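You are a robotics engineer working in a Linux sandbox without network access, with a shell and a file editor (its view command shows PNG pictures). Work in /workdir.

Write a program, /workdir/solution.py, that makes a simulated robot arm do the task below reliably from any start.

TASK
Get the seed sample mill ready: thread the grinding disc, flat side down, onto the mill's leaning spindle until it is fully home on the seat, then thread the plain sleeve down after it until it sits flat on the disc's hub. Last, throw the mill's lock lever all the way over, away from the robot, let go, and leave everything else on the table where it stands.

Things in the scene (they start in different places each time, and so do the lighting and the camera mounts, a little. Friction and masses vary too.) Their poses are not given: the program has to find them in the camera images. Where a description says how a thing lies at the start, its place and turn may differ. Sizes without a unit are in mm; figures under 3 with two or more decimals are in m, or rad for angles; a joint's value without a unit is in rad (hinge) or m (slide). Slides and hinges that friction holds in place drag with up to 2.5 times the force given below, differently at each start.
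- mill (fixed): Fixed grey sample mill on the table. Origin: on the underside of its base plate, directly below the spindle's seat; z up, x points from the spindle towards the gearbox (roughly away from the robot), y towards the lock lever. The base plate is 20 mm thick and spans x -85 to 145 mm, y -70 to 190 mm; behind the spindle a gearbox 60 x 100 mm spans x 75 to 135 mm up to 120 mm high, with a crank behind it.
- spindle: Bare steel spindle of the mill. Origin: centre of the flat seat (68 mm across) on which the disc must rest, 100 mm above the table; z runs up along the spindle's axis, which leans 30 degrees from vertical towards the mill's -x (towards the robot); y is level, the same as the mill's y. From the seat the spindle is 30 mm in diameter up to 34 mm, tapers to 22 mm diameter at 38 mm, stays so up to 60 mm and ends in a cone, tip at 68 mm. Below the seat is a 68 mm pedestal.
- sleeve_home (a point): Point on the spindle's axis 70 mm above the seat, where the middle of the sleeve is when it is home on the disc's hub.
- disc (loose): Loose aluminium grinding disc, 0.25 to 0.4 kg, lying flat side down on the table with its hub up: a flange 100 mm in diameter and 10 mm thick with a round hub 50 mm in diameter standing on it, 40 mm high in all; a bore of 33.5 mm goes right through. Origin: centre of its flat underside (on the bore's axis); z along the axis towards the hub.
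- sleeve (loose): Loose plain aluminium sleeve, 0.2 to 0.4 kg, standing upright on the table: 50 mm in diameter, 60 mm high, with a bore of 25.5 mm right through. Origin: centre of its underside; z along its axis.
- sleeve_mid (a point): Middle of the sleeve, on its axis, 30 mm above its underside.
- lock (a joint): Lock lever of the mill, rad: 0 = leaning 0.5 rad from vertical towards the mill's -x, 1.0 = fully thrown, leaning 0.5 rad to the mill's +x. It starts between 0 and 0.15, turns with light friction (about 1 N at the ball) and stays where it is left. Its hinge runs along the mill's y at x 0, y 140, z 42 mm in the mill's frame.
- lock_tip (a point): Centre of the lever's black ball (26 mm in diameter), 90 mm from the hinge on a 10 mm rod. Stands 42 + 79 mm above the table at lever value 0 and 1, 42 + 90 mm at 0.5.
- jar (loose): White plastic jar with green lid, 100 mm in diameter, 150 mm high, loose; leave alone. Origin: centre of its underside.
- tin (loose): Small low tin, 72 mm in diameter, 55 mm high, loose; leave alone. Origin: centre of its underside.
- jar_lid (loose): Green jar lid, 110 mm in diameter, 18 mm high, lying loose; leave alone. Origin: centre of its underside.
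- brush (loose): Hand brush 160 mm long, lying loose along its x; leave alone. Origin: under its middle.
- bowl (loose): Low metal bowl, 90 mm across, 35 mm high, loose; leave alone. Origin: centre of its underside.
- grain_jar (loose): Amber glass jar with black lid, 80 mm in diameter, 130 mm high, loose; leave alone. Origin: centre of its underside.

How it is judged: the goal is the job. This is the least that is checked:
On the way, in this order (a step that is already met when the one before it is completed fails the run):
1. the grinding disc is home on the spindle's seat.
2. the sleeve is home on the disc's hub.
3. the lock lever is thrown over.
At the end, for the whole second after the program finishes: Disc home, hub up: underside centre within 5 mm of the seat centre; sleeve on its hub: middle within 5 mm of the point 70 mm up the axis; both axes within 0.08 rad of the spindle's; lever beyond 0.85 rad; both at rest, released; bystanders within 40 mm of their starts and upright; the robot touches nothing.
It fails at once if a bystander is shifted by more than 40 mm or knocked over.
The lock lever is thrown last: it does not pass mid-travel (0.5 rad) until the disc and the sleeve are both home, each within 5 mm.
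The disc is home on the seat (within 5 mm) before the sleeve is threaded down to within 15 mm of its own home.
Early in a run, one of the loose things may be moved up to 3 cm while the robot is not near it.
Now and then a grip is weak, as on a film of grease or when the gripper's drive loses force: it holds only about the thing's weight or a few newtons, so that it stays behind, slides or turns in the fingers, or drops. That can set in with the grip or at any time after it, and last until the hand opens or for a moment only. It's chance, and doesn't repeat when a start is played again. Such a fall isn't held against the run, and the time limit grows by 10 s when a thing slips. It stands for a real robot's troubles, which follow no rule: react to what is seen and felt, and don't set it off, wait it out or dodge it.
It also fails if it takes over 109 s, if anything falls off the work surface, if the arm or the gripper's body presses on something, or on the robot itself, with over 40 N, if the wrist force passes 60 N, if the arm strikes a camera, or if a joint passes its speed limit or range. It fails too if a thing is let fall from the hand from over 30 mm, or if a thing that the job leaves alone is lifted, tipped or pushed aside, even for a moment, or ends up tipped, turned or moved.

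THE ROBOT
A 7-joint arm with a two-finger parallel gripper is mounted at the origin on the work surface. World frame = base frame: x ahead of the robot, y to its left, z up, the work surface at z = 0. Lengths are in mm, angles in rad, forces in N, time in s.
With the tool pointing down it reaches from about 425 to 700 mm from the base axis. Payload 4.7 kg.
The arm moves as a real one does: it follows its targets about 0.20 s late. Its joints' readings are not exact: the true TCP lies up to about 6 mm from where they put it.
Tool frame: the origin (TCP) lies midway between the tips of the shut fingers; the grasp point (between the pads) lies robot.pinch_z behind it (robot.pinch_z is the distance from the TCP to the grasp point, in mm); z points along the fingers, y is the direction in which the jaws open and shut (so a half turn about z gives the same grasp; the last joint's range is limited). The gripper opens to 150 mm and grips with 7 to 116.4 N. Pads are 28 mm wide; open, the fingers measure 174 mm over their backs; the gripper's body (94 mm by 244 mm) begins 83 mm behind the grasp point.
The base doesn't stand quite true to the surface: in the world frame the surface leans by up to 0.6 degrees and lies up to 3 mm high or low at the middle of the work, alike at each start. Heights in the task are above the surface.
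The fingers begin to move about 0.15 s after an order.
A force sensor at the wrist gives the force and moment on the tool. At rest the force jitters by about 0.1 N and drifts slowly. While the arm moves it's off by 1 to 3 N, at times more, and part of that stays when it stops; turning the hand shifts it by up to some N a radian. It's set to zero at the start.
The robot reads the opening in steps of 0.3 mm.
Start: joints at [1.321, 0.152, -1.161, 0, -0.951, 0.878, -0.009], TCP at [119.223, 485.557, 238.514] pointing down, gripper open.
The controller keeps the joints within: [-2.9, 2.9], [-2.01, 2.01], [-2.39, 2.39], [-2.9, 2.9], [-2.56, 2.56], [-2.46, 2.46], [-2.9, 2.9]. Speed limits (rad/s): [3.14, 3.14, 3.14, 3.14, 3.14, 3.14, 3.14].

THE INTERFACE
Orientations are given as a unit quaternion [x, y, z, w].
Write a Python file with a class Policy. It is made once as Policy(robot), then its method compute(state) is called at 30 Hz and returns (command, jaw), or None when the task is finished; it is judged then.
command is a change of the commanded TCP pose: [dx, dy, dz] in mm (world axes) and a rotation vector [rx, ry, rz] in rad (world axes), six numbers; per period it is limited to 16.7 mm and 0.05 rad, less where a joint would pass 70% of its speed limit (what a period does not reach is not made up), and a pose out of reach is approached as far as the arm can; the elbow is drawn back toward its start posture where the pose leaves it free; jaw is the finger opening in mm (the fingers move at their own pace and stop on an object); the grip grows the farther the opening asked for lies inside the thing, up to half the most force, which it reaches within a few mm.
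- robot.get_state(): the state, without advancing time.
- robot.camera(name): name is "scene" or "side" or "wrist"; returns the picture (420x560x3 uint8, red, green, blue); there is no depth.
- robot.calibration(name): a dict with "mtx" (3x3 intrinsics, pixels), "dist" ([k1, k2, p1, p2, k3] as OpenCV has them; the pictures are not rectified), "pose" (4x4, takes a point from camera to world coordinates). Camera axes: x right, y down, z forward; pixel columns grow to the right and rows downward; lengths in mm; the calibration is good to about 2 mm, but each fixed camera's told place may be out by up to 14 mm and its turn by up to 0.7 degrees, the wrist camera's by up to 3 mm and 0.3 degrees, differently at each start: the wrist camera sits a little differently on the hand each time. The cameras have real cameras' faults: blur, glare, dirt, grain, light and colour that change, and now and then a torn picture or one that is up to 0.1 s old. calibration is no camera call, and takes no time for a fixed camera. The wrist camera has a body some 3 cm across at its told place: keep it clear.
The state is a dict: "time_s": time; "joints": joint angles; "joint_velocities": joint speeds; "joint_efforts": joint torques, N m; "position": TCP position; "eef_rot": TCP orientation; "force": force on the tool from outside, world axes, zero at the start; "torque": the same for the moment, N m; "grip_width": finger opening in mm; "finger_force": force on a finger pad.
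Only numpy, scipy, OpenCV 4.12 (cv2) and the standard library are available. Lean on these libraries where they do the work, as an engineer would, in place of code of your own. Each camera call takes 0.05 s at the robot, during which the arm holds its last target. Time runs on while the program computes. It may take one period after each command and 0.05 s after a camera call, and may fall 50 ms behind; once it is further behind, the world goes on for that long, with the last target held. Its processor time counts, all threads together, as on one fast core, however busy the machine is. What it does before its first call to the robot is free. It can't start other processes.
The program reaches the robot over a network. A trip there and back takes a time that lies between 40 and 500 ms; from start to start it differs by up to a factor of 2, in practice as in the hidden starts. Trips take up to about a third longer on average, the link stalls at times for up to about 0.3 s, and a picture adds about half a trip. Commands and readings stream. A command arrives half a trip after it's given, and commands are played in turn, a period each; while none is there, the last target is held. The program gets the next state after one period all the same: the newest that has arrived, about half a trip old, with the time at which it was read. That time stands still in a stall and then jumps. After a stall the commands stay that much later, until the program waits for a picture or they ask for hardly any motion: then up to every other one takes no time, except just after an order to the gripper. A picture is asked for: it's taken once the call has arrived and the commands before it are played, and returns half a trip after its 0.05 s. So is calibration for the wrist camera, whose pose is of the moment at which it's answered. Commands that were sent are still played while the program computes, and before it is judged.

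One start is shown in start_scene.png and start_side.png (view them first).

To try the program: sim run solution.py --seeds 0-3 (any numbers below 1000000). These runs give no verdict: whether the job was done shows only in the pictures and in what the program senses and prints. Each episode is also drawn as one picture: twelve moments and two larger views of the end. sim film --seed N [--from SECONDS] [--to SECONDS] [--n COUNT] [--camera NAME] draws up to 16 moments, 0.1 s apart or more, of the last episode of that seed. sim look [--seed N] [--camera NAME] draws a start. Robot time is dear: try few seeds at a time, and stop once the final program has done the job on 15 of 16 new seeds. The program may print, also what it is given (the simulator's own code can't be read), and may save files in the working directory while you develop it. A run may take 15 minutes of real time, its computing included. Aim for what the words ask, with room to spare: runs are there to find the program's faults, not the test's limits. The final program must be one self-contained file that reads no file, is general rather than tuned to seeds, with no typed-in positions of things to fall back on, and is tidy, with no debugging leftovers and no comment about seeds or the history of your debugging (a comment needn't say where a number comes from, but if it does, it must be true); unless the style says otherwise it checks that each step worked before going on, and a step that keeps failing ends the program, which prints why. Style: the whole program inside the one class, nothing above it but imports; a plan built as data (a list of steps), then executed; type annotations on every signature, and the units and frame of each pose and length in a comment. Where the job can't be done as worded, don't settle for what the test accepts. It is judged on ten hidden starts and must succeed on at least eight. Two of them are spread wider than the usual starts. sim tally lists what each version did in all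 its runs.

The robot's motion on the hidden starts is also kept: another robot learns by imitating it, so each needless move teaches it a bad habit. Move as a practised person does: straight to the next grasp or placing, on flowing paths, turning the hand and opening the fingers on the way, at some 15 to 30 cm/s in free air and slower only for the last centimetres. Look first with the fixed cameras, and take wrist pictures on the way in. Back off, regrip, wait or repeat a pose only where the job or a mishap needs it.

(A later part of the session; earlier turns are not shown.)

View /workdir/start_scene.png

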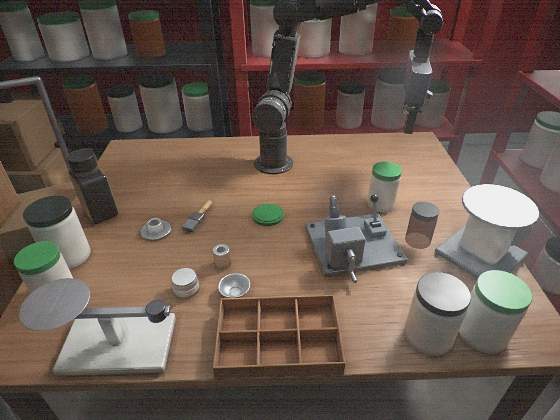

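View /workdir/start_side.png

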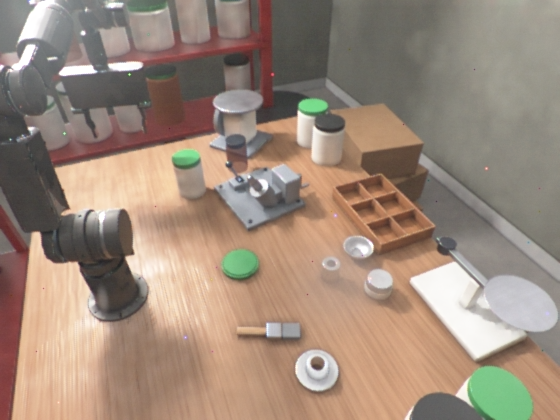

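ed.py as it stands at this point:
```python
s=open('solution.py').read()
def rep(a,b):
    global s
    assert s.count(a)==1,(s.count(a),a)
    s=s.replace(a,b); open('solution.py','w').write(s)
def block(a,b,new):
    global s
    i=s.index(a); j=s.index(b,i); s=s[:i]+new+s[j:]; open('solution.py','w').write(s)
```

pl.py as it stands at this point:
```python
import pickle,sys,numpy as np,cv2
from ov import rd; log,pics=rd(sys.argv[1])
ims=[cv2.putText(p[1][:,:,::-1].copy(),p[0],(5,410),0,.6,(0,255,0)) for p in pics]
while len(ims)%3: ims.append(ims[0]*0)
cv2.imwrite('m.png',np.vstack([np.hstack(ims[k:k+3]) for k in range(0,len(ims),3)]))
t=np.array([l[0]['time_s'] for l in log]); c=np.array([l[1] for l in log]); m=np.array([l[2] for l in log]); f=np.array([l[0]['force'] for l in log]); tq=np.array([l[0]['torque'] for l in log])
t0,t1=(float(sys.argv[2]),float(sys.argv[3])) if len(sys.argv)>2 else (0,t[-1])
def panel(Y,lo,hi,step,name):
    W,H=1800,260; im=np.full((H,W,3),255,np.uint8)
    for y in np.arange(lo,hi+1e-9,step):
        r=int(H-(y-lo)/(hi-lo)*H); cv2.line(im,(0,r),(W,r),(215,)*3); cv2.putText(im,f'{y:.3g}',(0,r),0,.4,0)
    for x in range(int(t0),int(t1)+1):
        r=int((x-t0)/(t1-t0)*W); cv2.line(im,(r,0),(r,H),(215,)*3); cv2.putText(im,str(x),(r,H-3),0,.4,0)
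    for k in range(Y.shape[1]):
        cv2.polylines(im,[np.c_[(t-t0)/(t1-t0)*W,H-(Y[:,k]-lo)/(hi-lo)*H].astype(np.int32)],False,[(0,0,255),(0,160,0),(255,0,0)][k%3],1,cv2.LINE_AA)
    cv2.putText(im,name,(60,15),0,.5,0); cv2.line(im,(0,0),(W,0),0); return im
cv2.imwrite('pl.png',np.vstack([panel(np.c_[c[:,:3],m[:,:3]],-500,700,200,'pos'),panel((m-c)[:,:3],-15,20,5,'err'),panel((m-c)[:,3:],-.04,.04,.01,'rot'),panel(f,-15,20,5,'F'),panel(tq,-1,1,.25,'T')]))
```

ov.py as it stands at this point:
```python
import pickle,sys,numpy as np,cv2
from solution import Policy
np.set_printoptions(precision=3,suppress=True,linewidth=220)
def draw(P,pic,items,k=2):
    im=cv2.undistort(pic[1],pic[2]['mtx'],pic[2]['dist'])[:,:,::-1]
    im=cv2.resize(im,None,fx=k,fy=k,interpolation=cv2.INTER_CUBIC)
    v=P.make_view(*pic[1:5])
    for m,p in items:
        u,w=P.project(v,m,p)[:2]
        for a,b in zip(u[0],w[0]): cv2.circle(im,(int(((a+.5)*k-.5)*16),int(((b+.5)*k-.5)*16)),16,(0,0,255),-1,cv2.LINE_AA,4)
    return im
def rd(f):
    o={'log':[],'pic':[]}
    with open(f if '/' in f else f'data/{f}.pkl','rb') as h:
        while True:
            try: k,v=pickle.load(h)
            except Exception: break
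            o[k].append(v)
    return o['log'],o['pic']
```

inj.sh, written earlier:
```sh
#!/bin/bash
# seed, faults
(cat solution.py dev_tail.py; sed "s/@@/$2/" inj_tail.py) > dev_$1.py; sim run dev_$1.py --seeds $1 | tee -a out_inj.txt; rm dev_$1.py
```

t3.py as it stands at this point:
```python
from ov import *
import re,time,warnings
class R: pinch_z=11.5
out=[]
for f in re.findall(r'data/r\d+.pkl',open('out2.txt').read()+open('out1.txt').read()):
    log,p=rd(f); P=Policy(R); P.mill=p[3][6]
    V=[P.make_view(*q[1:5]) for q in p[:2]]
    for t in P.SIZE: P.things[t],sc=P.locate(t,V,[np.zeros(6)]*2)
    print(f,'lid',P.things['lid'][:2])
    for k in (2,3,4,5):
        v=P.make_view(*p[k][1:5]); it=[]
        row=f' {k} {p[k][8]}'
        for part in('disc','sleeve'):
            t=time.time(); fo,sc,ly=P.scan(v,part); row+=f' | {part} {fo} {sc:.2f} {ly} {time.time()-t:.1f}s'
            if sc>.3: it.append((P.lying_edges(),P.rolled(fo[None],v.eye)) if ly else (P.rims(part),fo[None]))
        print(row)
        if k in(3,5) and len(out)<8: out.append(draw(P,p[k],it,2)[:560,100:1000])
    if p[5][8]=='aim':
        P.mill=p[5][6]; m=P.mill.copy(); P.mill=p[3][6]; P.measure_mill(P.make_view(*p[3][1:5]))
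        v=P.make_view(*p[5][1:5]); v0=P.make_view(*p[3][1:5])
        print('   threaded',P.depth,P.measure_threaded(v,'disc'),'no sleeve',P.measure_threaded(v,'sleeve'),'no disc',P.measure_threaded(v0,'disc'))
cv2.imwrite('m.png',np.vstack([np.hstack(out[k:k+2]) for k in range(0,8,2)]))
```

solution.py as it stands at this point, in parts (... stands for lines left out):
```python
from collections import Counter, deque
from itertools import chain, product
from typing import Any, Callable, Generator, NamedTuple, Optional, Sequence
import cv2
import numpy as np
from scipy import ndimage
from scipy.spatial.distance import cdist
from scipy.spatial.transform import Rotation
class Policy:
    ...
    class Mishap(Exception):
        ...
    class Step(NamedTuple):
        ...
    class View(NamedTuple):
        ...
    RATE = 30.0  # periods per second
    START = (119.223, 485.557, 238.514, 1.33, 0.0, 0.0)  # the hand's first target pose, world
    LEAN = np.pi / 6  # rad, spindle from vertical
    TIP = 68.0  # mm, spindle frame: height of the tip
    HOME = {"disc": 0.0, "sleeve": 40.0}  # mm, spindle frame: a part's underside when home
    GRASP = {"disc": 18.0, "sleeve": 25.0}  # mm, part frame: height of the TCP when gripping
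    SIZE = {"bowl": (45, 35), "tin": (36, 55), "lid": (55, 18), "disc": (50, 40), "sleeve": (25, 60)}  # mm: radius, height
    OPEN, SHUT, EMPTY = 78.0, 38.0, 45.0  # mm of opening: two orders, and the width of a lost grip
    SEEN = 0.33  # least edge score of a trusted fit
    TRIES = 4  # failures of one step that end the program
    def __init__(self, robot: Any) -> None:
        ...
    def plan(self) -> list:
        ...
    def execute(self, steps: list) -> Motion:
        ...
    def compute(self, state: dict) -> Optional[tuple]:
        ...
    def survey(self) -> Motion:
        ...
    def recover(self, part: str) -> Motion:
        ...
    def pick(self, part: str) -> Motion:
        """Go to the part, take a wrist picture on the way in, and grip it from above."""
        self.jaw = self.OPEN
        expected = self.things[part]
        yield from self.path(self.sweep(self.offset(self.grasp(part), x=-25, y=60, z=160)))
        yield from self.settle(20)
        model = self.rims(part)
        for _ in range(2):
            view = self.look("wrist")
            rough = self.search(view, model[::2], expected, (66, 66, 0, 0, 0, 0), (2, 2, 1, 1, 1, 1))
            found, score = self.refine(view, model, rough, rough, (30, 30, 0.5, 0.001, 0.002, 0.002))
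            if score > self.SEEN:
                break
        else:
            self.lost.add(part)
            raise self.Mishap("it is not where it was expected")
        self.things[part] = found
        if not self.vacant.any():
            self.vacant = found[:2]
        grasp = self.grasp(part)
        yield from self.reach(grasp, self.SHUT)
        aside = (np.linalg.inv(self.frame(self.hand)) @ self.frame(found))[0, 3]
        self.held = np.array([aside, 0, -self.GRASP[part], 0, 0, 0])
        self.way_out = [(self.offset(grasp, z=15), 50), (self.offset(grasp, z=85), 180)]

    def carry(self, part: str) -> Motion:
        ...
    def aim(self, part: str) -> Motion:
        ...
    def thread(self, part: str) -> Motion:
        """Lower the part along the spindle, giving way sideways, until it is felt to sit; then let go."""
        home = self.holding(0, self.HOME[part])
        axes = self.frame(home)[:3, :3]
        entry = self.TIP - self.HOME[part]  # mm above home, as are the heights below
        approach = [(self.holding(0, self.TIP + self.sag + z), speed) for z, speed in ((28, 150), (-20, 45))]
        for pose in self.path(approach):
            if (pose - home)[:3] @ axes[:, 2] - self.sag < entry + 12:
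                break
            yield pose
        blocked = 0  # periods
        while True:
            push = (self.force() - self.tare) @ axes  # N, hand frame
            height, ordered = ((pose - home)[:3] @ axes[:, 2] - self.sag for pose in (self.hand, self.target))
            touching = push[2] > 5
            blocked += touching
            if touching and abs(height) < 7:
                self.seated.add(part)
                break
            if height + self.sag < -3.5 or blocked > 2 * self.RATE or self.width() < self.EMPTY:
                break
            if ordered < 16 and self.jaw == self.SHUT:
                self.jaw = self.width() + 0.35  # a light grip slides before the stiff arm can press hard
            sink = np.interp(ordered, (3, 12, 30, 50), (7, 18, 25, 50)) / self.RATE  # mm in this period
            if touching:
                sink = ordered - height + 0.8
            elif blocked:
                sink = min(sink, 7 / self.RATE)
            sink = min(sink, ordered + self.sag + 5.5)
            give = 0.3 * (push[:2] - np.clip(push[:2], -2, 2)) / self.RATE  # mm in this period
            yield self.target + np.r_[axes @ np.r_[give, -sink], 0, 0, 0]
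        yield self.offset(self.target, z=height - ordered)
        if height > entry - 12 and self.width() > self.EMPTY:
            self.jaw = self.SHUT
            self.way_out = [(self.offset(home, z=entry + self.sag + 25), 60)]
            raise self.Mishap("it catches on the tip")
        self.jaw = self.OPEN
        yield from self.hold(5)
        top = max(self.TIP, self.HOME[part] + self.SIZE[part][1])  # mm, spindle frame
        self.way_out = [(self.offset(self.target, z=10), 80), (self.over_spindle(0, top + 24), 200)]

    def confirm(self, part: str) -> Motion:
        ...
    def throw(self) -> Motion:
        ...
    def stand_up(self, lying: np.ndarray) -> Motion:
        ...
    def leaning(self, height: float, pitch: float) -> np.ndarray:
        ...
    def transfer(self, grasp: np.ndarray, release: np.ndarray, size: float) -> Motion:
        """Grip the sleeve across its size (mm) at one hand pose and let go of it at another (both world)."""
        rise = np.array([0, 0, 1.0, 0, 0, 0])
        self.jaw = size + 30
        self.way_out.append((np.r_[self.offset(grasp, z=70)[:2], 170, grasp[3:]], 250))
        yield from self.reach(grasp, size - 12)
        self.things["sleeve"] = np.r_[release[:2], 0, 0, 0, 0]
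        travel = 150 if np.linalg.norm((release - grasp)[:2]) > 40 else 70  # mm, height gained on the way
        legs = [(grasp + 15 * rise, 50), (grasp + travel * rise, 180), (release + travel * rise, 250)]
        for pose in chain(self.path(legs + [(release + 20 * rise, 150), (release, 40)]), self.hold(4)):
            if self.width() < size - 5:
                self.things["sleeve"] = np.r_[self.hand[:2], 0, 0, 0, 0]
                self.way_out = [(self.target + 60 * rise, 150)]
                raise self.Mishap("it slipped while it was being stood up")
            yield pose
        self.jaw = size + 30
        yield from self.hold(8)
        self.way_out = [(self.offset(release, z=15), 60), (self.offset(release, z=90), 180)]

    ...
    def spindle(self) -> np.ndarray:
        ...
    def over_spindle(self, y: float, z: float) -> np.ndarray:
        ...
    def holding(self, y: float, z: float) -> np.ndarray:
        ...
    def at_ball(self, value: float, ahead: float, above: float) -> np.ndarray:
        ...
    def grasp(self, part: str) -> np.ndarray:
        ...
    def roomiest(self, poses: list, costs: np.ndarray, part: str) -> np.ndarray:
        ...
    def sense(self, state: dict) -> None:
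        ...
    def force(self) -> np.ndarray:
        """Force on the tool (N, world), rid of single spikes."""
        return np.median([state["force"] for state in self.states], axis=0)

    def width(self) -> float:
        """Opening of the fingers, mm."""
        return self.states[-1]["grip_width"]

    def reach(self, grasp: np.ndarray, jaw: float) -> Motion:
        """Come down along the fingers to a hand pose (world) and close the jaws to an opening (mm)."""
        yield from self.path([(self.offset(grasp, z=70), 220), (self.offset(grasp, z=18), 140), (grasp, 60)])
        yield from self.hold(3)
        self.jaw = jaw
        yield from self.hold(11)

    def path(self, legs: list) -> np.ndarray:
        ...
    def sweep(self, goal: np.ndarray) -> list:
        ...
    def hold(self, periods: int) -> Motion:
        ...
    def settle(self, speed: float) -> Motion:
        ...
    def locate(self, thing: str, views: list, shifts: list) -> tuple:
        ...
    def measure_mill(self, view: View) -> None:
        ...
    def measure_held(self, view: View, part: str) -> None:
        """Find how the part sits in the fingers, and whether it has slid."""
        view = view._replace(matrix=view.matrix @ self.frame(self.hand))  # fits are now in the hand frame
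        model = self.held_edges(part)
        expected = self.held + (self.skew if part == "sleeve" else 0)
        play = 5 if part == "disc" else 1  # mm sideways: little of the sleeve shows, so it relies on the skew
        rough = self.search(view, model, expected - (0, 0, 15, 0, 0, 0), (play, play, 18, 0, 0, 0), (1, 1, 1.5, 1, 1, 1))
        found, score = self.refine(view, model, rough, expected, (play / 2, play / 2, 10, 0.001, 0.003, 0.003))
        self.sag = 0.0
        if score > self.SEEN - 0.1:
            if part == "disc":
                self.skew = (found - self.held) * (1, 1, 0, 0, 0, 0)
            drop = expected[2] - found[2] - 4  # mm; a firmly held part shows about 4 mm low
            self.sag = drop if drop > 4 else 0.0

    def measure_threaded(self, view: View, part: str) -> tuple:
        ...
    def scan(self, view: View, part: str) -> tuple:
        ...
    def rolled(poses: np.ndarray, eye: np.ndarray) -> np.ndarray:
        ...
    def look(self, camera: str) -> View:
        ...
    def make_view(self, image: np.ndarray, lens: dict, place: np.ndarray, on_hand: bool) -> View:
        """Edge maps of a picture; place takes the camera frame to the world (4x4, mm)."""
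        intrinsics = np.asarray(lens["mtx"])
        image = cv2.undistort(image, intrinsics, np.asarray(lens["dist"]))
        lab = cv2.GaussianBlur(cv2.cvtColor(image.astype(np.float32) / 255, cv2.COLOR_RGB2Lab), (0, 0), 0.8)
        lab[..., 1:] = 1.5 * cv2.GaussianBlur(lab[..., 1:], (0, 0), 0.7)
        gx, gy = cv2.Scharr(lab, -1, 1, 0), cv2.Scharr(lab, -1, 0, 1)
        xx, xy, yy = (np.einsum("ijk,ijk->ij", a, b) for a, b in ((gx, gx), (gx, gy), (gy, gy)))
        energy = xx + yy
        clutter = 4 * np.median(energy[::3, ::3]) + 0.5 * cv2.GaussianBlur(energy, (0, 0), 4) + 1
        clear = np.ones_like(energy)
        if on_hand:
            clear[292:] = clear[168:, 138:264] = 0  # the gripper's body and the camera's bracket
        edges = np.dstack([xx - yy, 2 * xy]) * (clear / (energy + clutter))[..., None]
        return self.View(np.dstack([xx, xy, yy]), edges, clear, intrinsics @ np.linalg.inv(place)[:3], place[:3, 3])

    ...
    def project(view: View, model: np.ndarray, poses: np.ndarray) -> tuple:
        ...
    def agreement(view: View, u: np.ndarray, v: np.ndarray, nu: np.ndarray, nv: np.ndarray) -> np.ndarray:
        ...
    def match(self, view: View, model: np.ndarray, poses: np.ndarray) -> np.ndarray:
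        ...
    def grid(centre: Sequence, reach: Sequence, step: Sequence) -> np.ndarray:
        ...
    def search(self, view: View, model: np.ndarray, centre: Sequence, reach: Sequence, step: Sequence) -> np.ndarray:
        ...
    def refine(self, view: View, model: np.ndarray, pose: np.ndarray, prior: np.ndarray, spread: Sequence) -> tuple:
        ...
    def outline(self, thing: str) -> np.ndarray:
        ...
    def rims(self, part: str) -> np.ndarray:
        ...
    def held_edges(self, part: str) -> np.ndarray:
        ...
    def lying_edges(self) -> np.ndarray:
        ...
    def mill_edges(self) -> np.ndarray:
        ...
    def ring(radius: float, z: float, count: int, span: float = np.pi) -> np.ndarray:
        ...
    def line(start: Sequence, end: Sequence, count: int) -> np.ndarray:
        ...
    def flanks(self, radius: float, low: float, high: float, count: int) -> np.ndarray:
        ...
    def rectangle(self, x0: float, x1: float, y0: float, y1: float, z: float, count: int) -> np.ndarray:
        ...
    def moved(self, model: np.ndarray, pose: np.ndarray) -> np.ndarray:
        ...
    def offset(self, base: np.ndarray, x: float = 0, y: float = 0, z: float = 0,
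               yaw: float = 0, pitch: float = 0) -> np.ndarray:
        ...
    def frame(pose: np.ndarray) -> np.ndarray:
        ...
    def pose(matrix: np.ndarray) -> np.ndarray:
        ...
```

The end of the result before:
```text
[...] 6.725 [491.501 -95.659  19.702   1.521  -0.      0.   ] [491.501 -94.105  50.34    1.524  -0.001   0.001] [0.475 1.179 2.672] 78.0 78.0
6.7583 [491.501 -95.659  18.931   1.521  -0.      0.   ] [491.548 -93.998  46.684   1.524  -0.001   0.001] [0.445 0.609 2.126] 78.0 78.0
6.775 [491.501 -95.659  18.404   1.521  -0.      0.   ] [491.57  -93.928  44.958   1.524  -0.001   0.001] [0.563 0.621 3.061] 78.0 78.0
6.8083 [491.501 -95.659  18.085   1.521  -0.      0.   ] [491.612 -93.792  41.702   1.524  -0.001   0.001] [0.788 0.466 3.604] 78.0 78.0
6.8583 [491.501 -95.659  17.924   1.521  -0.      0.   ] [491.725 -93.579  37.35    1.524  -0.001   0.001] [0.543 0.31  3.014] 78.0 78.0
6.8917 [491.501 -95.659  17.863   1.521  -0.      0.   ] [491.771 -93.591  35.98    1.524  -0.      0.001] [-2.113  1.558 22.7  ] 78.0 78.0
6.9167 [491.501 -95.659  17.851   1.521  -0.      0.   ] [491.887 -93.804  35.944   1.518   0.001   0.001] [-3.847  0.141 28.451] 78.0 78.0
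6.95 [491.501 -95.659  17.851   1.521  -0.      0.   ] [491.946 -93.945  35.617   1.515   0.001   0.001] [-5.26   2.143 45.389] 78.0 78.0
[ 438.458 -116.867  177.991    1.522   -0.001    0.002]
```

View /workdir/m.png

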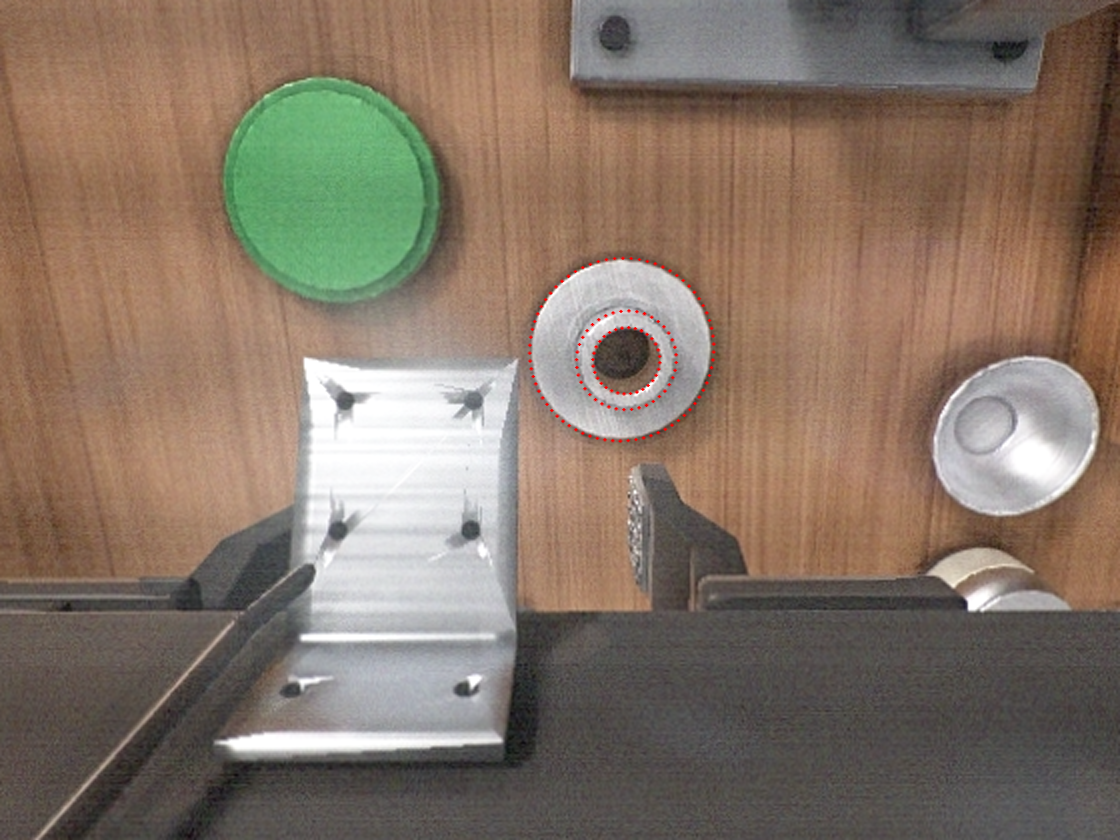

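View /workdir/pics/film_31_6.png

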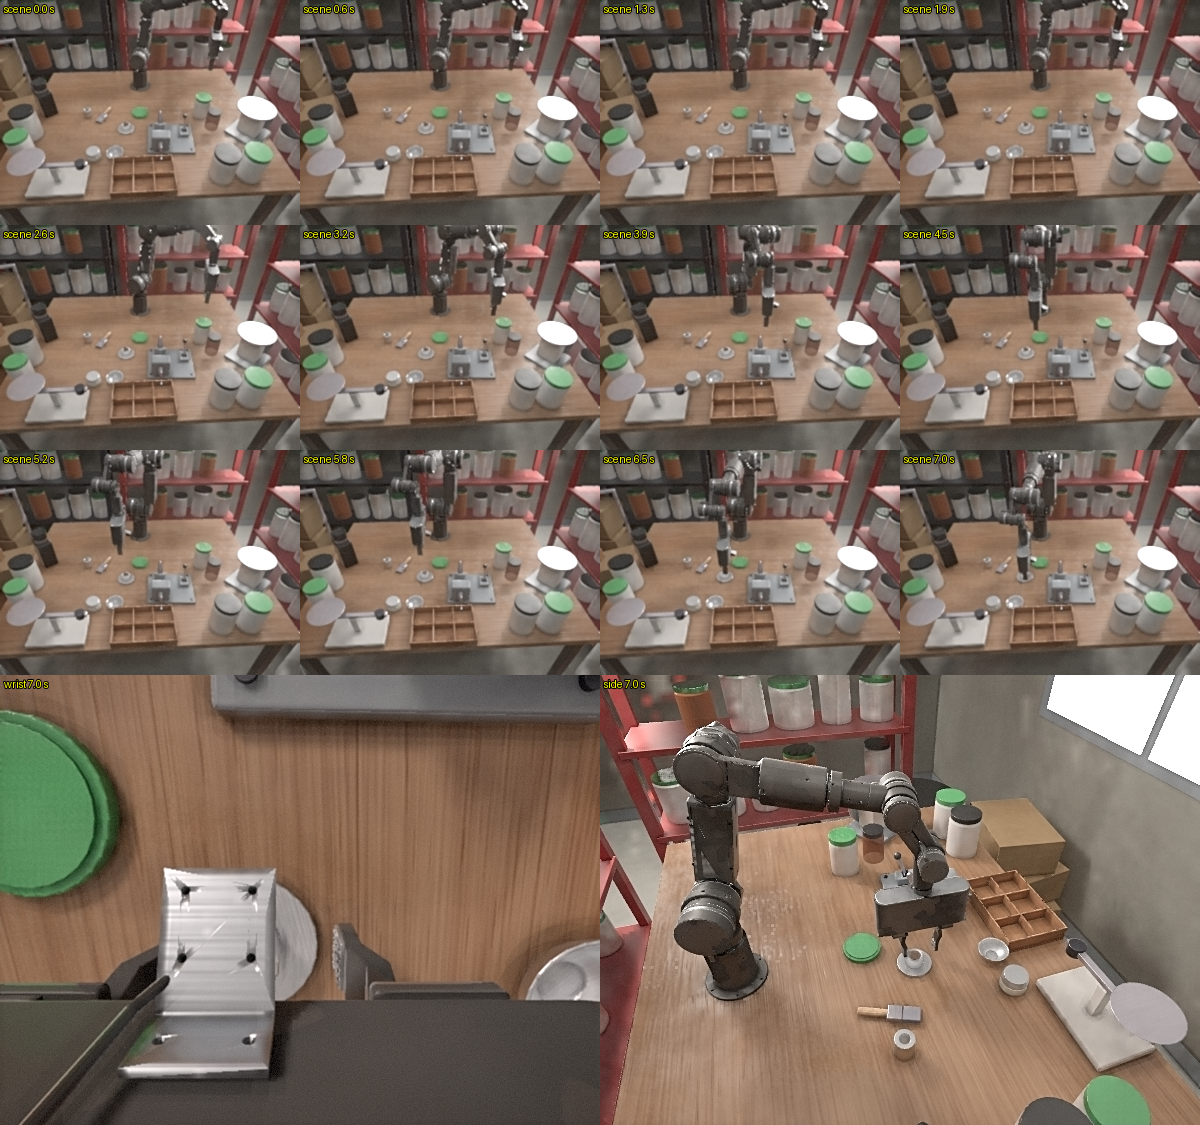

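```bash
cd /workdir; sim film --seed 6 --from 4.7 --to 7.0 --n 16 --camera side; ls -t pics | head -1
```

```text
picture: /workdir/pics/part_1_6.png
part_1_6.png
```

View /workdir/pics/part_1_6.png

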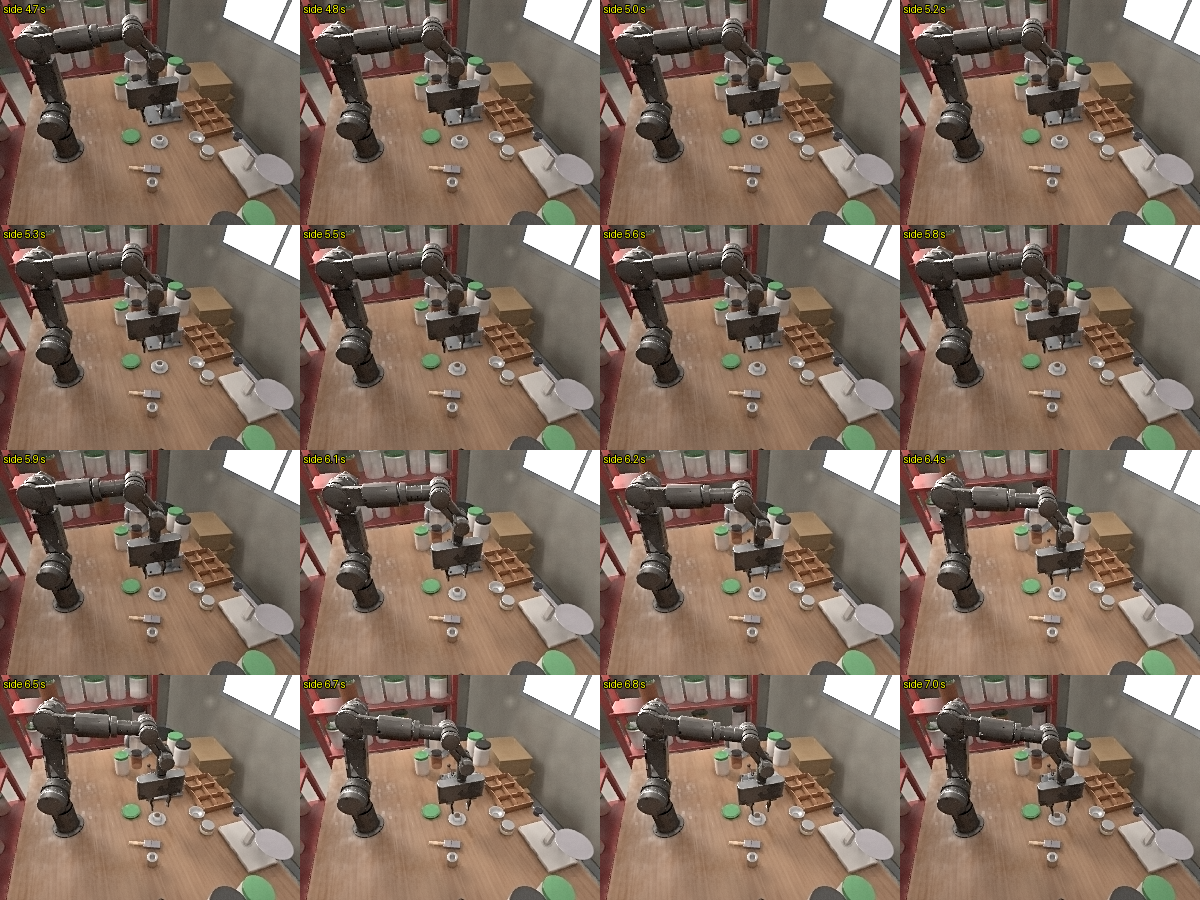

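```bash
cd /workdir; python3 - <<'E'
from ed import *
rep('''        """Go to the part, take a wrist picture on the way in, and grip it from above."""''','''        """Grip the part from above. The wrist picture is taken late, as things may be moved while the hand is far."""''')
rep('''        yield from self.path(self.sweep(self.offset(self.grasp(part), x=-25, y=60, z=160)))
''','''        grasp = self.grasp(part)
        top = self.SIZE[part][1] - self.GRASP[part]  # mm, hand frame: the part's top when gripped
        near = self.offset(grasp, x=-20, y=52, z=top + 38)  # shows the part beside the camera's bracket
        high = self.offset(grasp, x=-10, y=85, z=160)
        legs = self.sweep(high) if np.linalg.norm((self.target - near)[:2]) > 80 or self.way_out else []
        yield from self.path(legs + [(near, 220)])
''')
rep("yield from self.reach(grasp, self.SHUT)","yield from self.reach(grasp, top + 24, self.SHUT)")
rep("yield from self.reach(grasp, size - 12)","yield from self.reach(grasp, 60, size - 12)")
block("    def reach(","        yield from self.hold(3)",'''    def reach(self, grasp: np.ndarray, clear: float, jaw: float) -> Motion:
        """Line up clear (mm) above a hand pose (world), come down along the fingers and close to an opening (mm)."""
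        yield from self.path([(self.offset(grasp, z=clear), 150), (self.offset(grasp, z=12), 100), (grasp, 60)])
''')
rep("if touching and abs(height) < 7:","if touching and height < 7:")
rep("drop if drop > 4 else","drop if drop > 6 else")
E
./inj.sh 6 "{'disc':('drop',42,8,3),'sleeve':('drop',50,8,3)}"
```

```text
seed 6: ran (85.55 s, 2.73 s of it while the program computed)
  peaks (forces smoothed over 0.04 s; joint_speed as a share of its limit): {'wrist_N': 18.36, 'joint_speed': 0.53}
  printed:
    data/r2612141299.pkl
    1.5 survey [568.   109.    -0.04] {'bowl': array([ 708., -144.]), 'tin': array([ 712., -256.]), 'lid': array([356.,  -8.]), 'disc': array([500., -96.]), 'sleeve': array([ 376., -344.])}
    5.9 pick [490.46 -95.24  -0.14   0.     0.     0.  ] 0.41
    9.1 INJECT disc ('drop', 42, 8, 3) [501.72   0.23 177.32]
    carry disc: it slipped out of the fingers
    11.7 scan [497.4   -8.29   0.78  -0.    -0.01   0.21] 0.7
    11.7 scan [497.4   -8.29   0.78  -0.    -0.01   0.21] 0.6982936263084412 False
    14.3 pick [500.82  -8.23   0.92   0.    -0.01   0.21] 0.56
    18.8 measure_mill [561.24 101.18  -5.22  -0.06   0.    -0.  ] 0.46
    18.8 measure_held [ -0.69  -0.89 -14.33   0.    -0.    -0.  ] 0.45
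    24.3 thread disc False end [-0.13 -0.03 -3.38 -1.37 -0.52 -0.11  4.73] maxlat 1.5 ax on way 0.7 peak 0.7
    26.5 measure_threaded [-1.85  0.37 -3.26  0.   -0.    0.  ] 0.57
    29.8 pick [ 362.58 -342.7    -0.08    0.      0.      0.  ] 0.5
    33.5 INJECT sleeve ('drop', 50, 8, 3) [ 424.96 -162.18  157.82]
    carry sleeve: it slipped out of the fingers
    36.2 scan [ 664.07 -235.3    10.28   -0.      0.      0.  ] 0.22
    36.2 scan [382.67 -84.07  25.     2.51   0.     0.  ] 0.41058874130249023 True
    38.8 scan [ 422.82 -272.68   14.03    0.      0.      0.  ] 0.25
    38.8 scan [ 419.11 -270.93   25.      2.76    0.      0.  ] 0.3588269054889679 True
    42.0 scan [ 669.74 -126.51   -3.98   -0.      0.     -0.  ] 0.25
    42.0 scan [501.09  64.34  45.    -0.08   0.     0.  ] 0.3379226326942444 True
    recover sleeve: it is nowhere to be seen in a pose that can be gripped
    44.4 scan [ 665.53 -234.76   10.17   -0.      0.      0.  ] 0.2
    44.4 scan [383.63 -83.3   25.     2.55   0.     0.  ] 0.44631996750831604 True
    44.4 transfer [383.63 -83.3   26.    -2.16   0.     0.  ] [490.46 -95.24  27.    -0.19   0.     0.  ] 60
    56.0 transfer [ 488.99 -102.85   15.51   -1.76   -0.74    0.  ] [ 492.07 -102.82   28.51    1.78    0.74   -0.  ] 50
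    70.4 pick [490.   -90.67  -0.07   0.     0.     0.  ] 0.51
    75.0 measure_held [ -1.04  -0.89 -28.66  -0.    -0.    -0.  ] 0.49
    79.2 thread sleeve True end [-0.22 -0.24 -0.35 -0.65  0.77  5.43  8.45] maxlat 3.1 ax on way 0.5 peak 17.9
    84.0 lever [  1.78 -11.3 ]
    Done: the disc and the sleeve are home and the lever is thrown.
seed 6 drawn, picture: /workdir/pics/film_33_6.png
1 run
```

```bash
cd /workdir; python3 pl.py r2612141299; sim film --seed 6 --from 45 --to 72 --n 16 --camera side
```

View /workdir/m.png

View /workdir/pics/part_2_6.png

```text
picture: /workdir/pics/part_2_6.png
```

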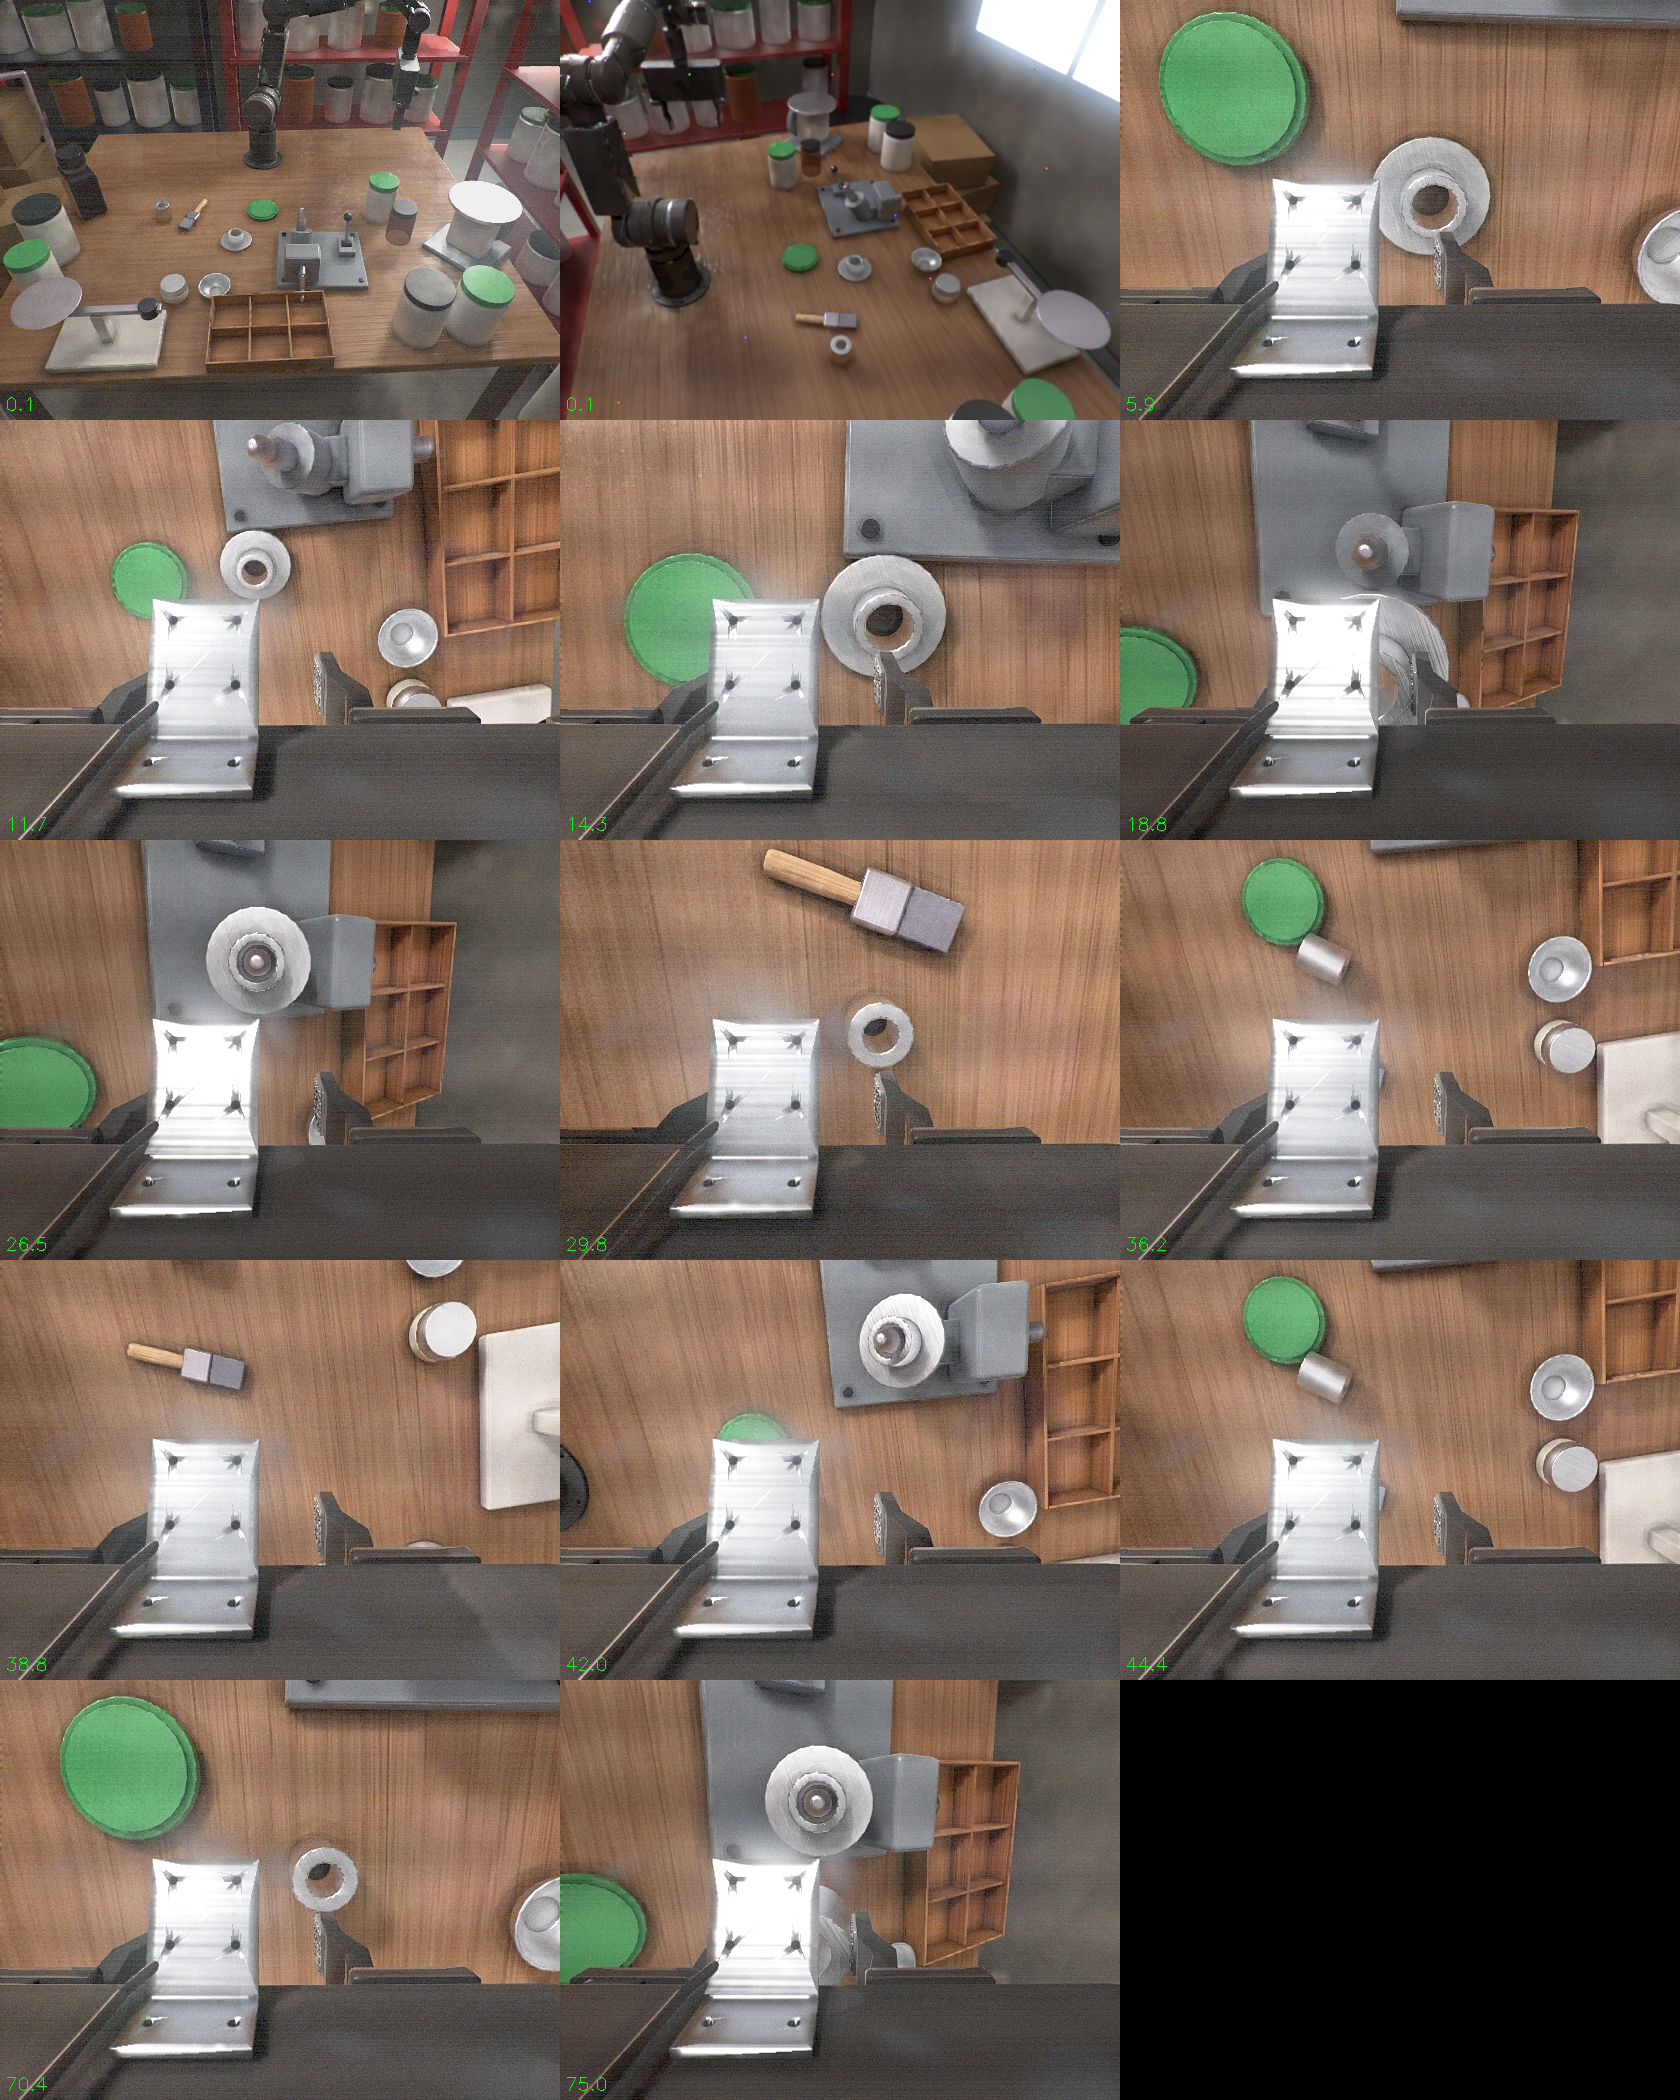

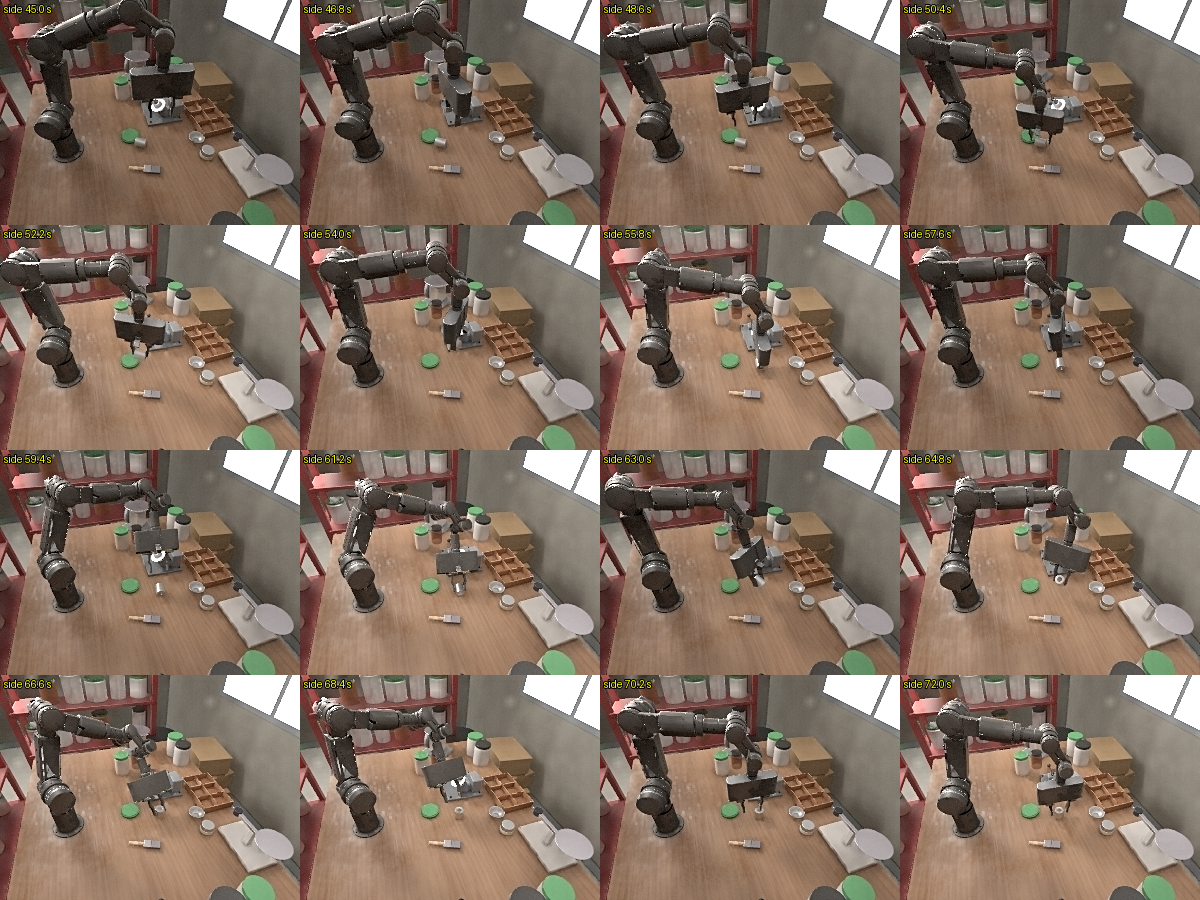

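```bash
cd /workdir; cat > t4.py <<'E'
from ov import *
import re,glob
src=open('solution.py').read()
class R: pinch_z=11.5
runs=[rd(f) for f in ['r2612141299','r2089932932','r2089910595','r2500423383']]
drop=[rd(f)[1] for f in re.findall(r'data/r\d+.pkl',open('out2.txt').read())]
for sig in (.8,1.1,1.4):
    ns={}; exec(src.replace("(0, 0), 0.8)",f"(0, 0), {sig})"),ns); P=ns['Policy'](R)
    print('sigma',sig)
    for log,p in runs:
        row=''
        part='disc'
        for q in p:
            v=P.make_view(*q[1:5])
            if q[8]=='pick':
                e=np.r_[P.offset(q[5],20,-52)[:2],0,0,0,0]; r=[]
                for part in('disc','sleeve'):
                    m=P.rims(part); ro=P.search(v,m[::2],e,(66,66,0,0,0,0),(2,2,1,1,1,1)); r.append(P.refine(v,m,ro,ro,(30,30,.5,.001,.002,.002))[1])
                row+=f' pick {np.round(r,2)}'
            if q[8]=='aim' and q[7][2]==-18:
                m=P.mill_edges(); ro=P.search(v,m[::2],q[6],(36,36,0,.04,0,0),(2,2,1,.02,1,1)); f,s=P.refine(v,m,ro,ro,(30,30,5,.05,.002,.002)); row+=f' mill {f[0]+f[2]*.577:.1f} {f[1]:.1f} {f[2]:.1f} {s:.2f}'
        print(row)
    p=runs[0][1]
    cases=[(p[8],1),(p[11],1),(p[9],0),(p[10],0),(drop[1][3],1),(drop[1][5],1),(drop[2][3],1),(drop[2][5],1),(drop[3][3],1),(drop[3][4],1),(drop[0][5],0),(drop[1][2],0),(drop[2][4],0),(drop[3][5],0),(runs[1][1][2],0),(p[7],0)]
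    base=P.lying_edges()
    inner=np.vstack([P.line((-26,y,np.sqrt(625-y*y)),(26,y,np.sqrt(625-y*y)),8) for y in(-18,-12,-6,6,12,18)])
    for name,m in(('base',base),('inner',np.vstack([base,inner]))):
        P.lying_edges=lambda m=m:m; o=[]
        for q,t in cases:
            P.mill=q[6]; P.things={k:np.zeros(6) for k in P.SIZE}; P.rims=lambda _:P.ring(3,0,8)+[0,0,-2000,0,0,0]
            f,s,l=P.scan(P.make_view(*q[1:5]),'sleeve'); o.append((t,round(s,2)))
        print(name,[s for t,s in o if t],[s for t,s in o if not t])
E
python3 t4.py
```

```text
sigma 0.8
 pick [0.41 0.24] pick [0.45 0.27] mill 558.2 101.2 -5.2 0.46 pick [0.18 0.49] pick [0.2  0.51]
 pick [0.52 0.41] mill 542.8 93.1 -5.0 0.50 pick [0.22 0.69]
 pick [0.52 0.53] mill 581.9 117.0 -6.4 0.51 pick [0.24 0.72]
 pick [0.54 0.43] pick [0.54 0.44] mill 578.8 98.9 -7.0 0.51 pick [0.22 0.67]
base [0.41, 0.45, 0.58, 0.46, 0.59, 0.62, 0.46, 0.69] [0.36, 0.34, 0.35, 0.3, 0.35, 0.34, 0.38, 0.23]
inner [0.41, 0.43, 0.47, 0.41, 0.53, 0.53, 0.42, 0.58] [0.24, 0.23, 0.27, 0.23, 0.24, 0.22, 0.28, 0.24]
sigma 1.1
 pick [0.45 0.26] pick [0.46 0.29] mill 557.8 101.2 -5.4 0.48 pick [0.2  0.54] pick [0.22 0.57]
 pick [0.55 0.48] mill 542.8 93.1 -5.1 0.51 pick [0.22 0.72]
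 pick [0.55 0.54] mill 581.9 117.0 -6.7 0.54 pick [0.25 0.74]
 pick [0.57 0.48] pick [0.57 0.49] mill 578.8 99.0 -7.1 0.52 pick [0.23 0.71]
base [0.41, 0.44, 0.57, 0.45, 0.57, 0.61, 0.46, 0.7] [0.38, 0.34, 0.37, 0.32, 0.36, 0.34, 0.39, 0.27]
inner [0.42, 0.44, 0.47, 0.42, 0.53, 0.54, 0.42, 0.59] [0.25, 0.23, 0.27, 0.25, 0.25, 0.23, 0.28, 0.24]
sigma 1.4
 pick [0.48 0.29] pick [0.47 0.32] mill 557.8 101.2 -5.2 0.49 pick [0.21 0.61] pick [0.24 0.62]
 pick [0.58 0.5 ] mill 542.7 93.1 -5.2 0.52 pick [0.23 0.73]
 pick [0.58 0.54] mill 581.9 117.0 -7.1 0.56 pick [0.26 0.75]
 pick [0.59 0.5 ] pick [0.6  0.51] mill 578.8 99.0 -7.1 0.51 pick [0.24 0.74]
base [0.4, 0.43, 0.56, 0.44, 0.55, 0.6, 0.44, 0.69] [0.4, 0.33, 0.37, 0.34, 0.37, 0.35, 0.38, 0.29]
inner [0.43, 0.44, 0.47, 0.42, 0.52, 0.54, 0.41, 0.59] [0.27, 0.22, 0.32, 0.26, 0.26, 0.25, 0.29, 0.23]
```

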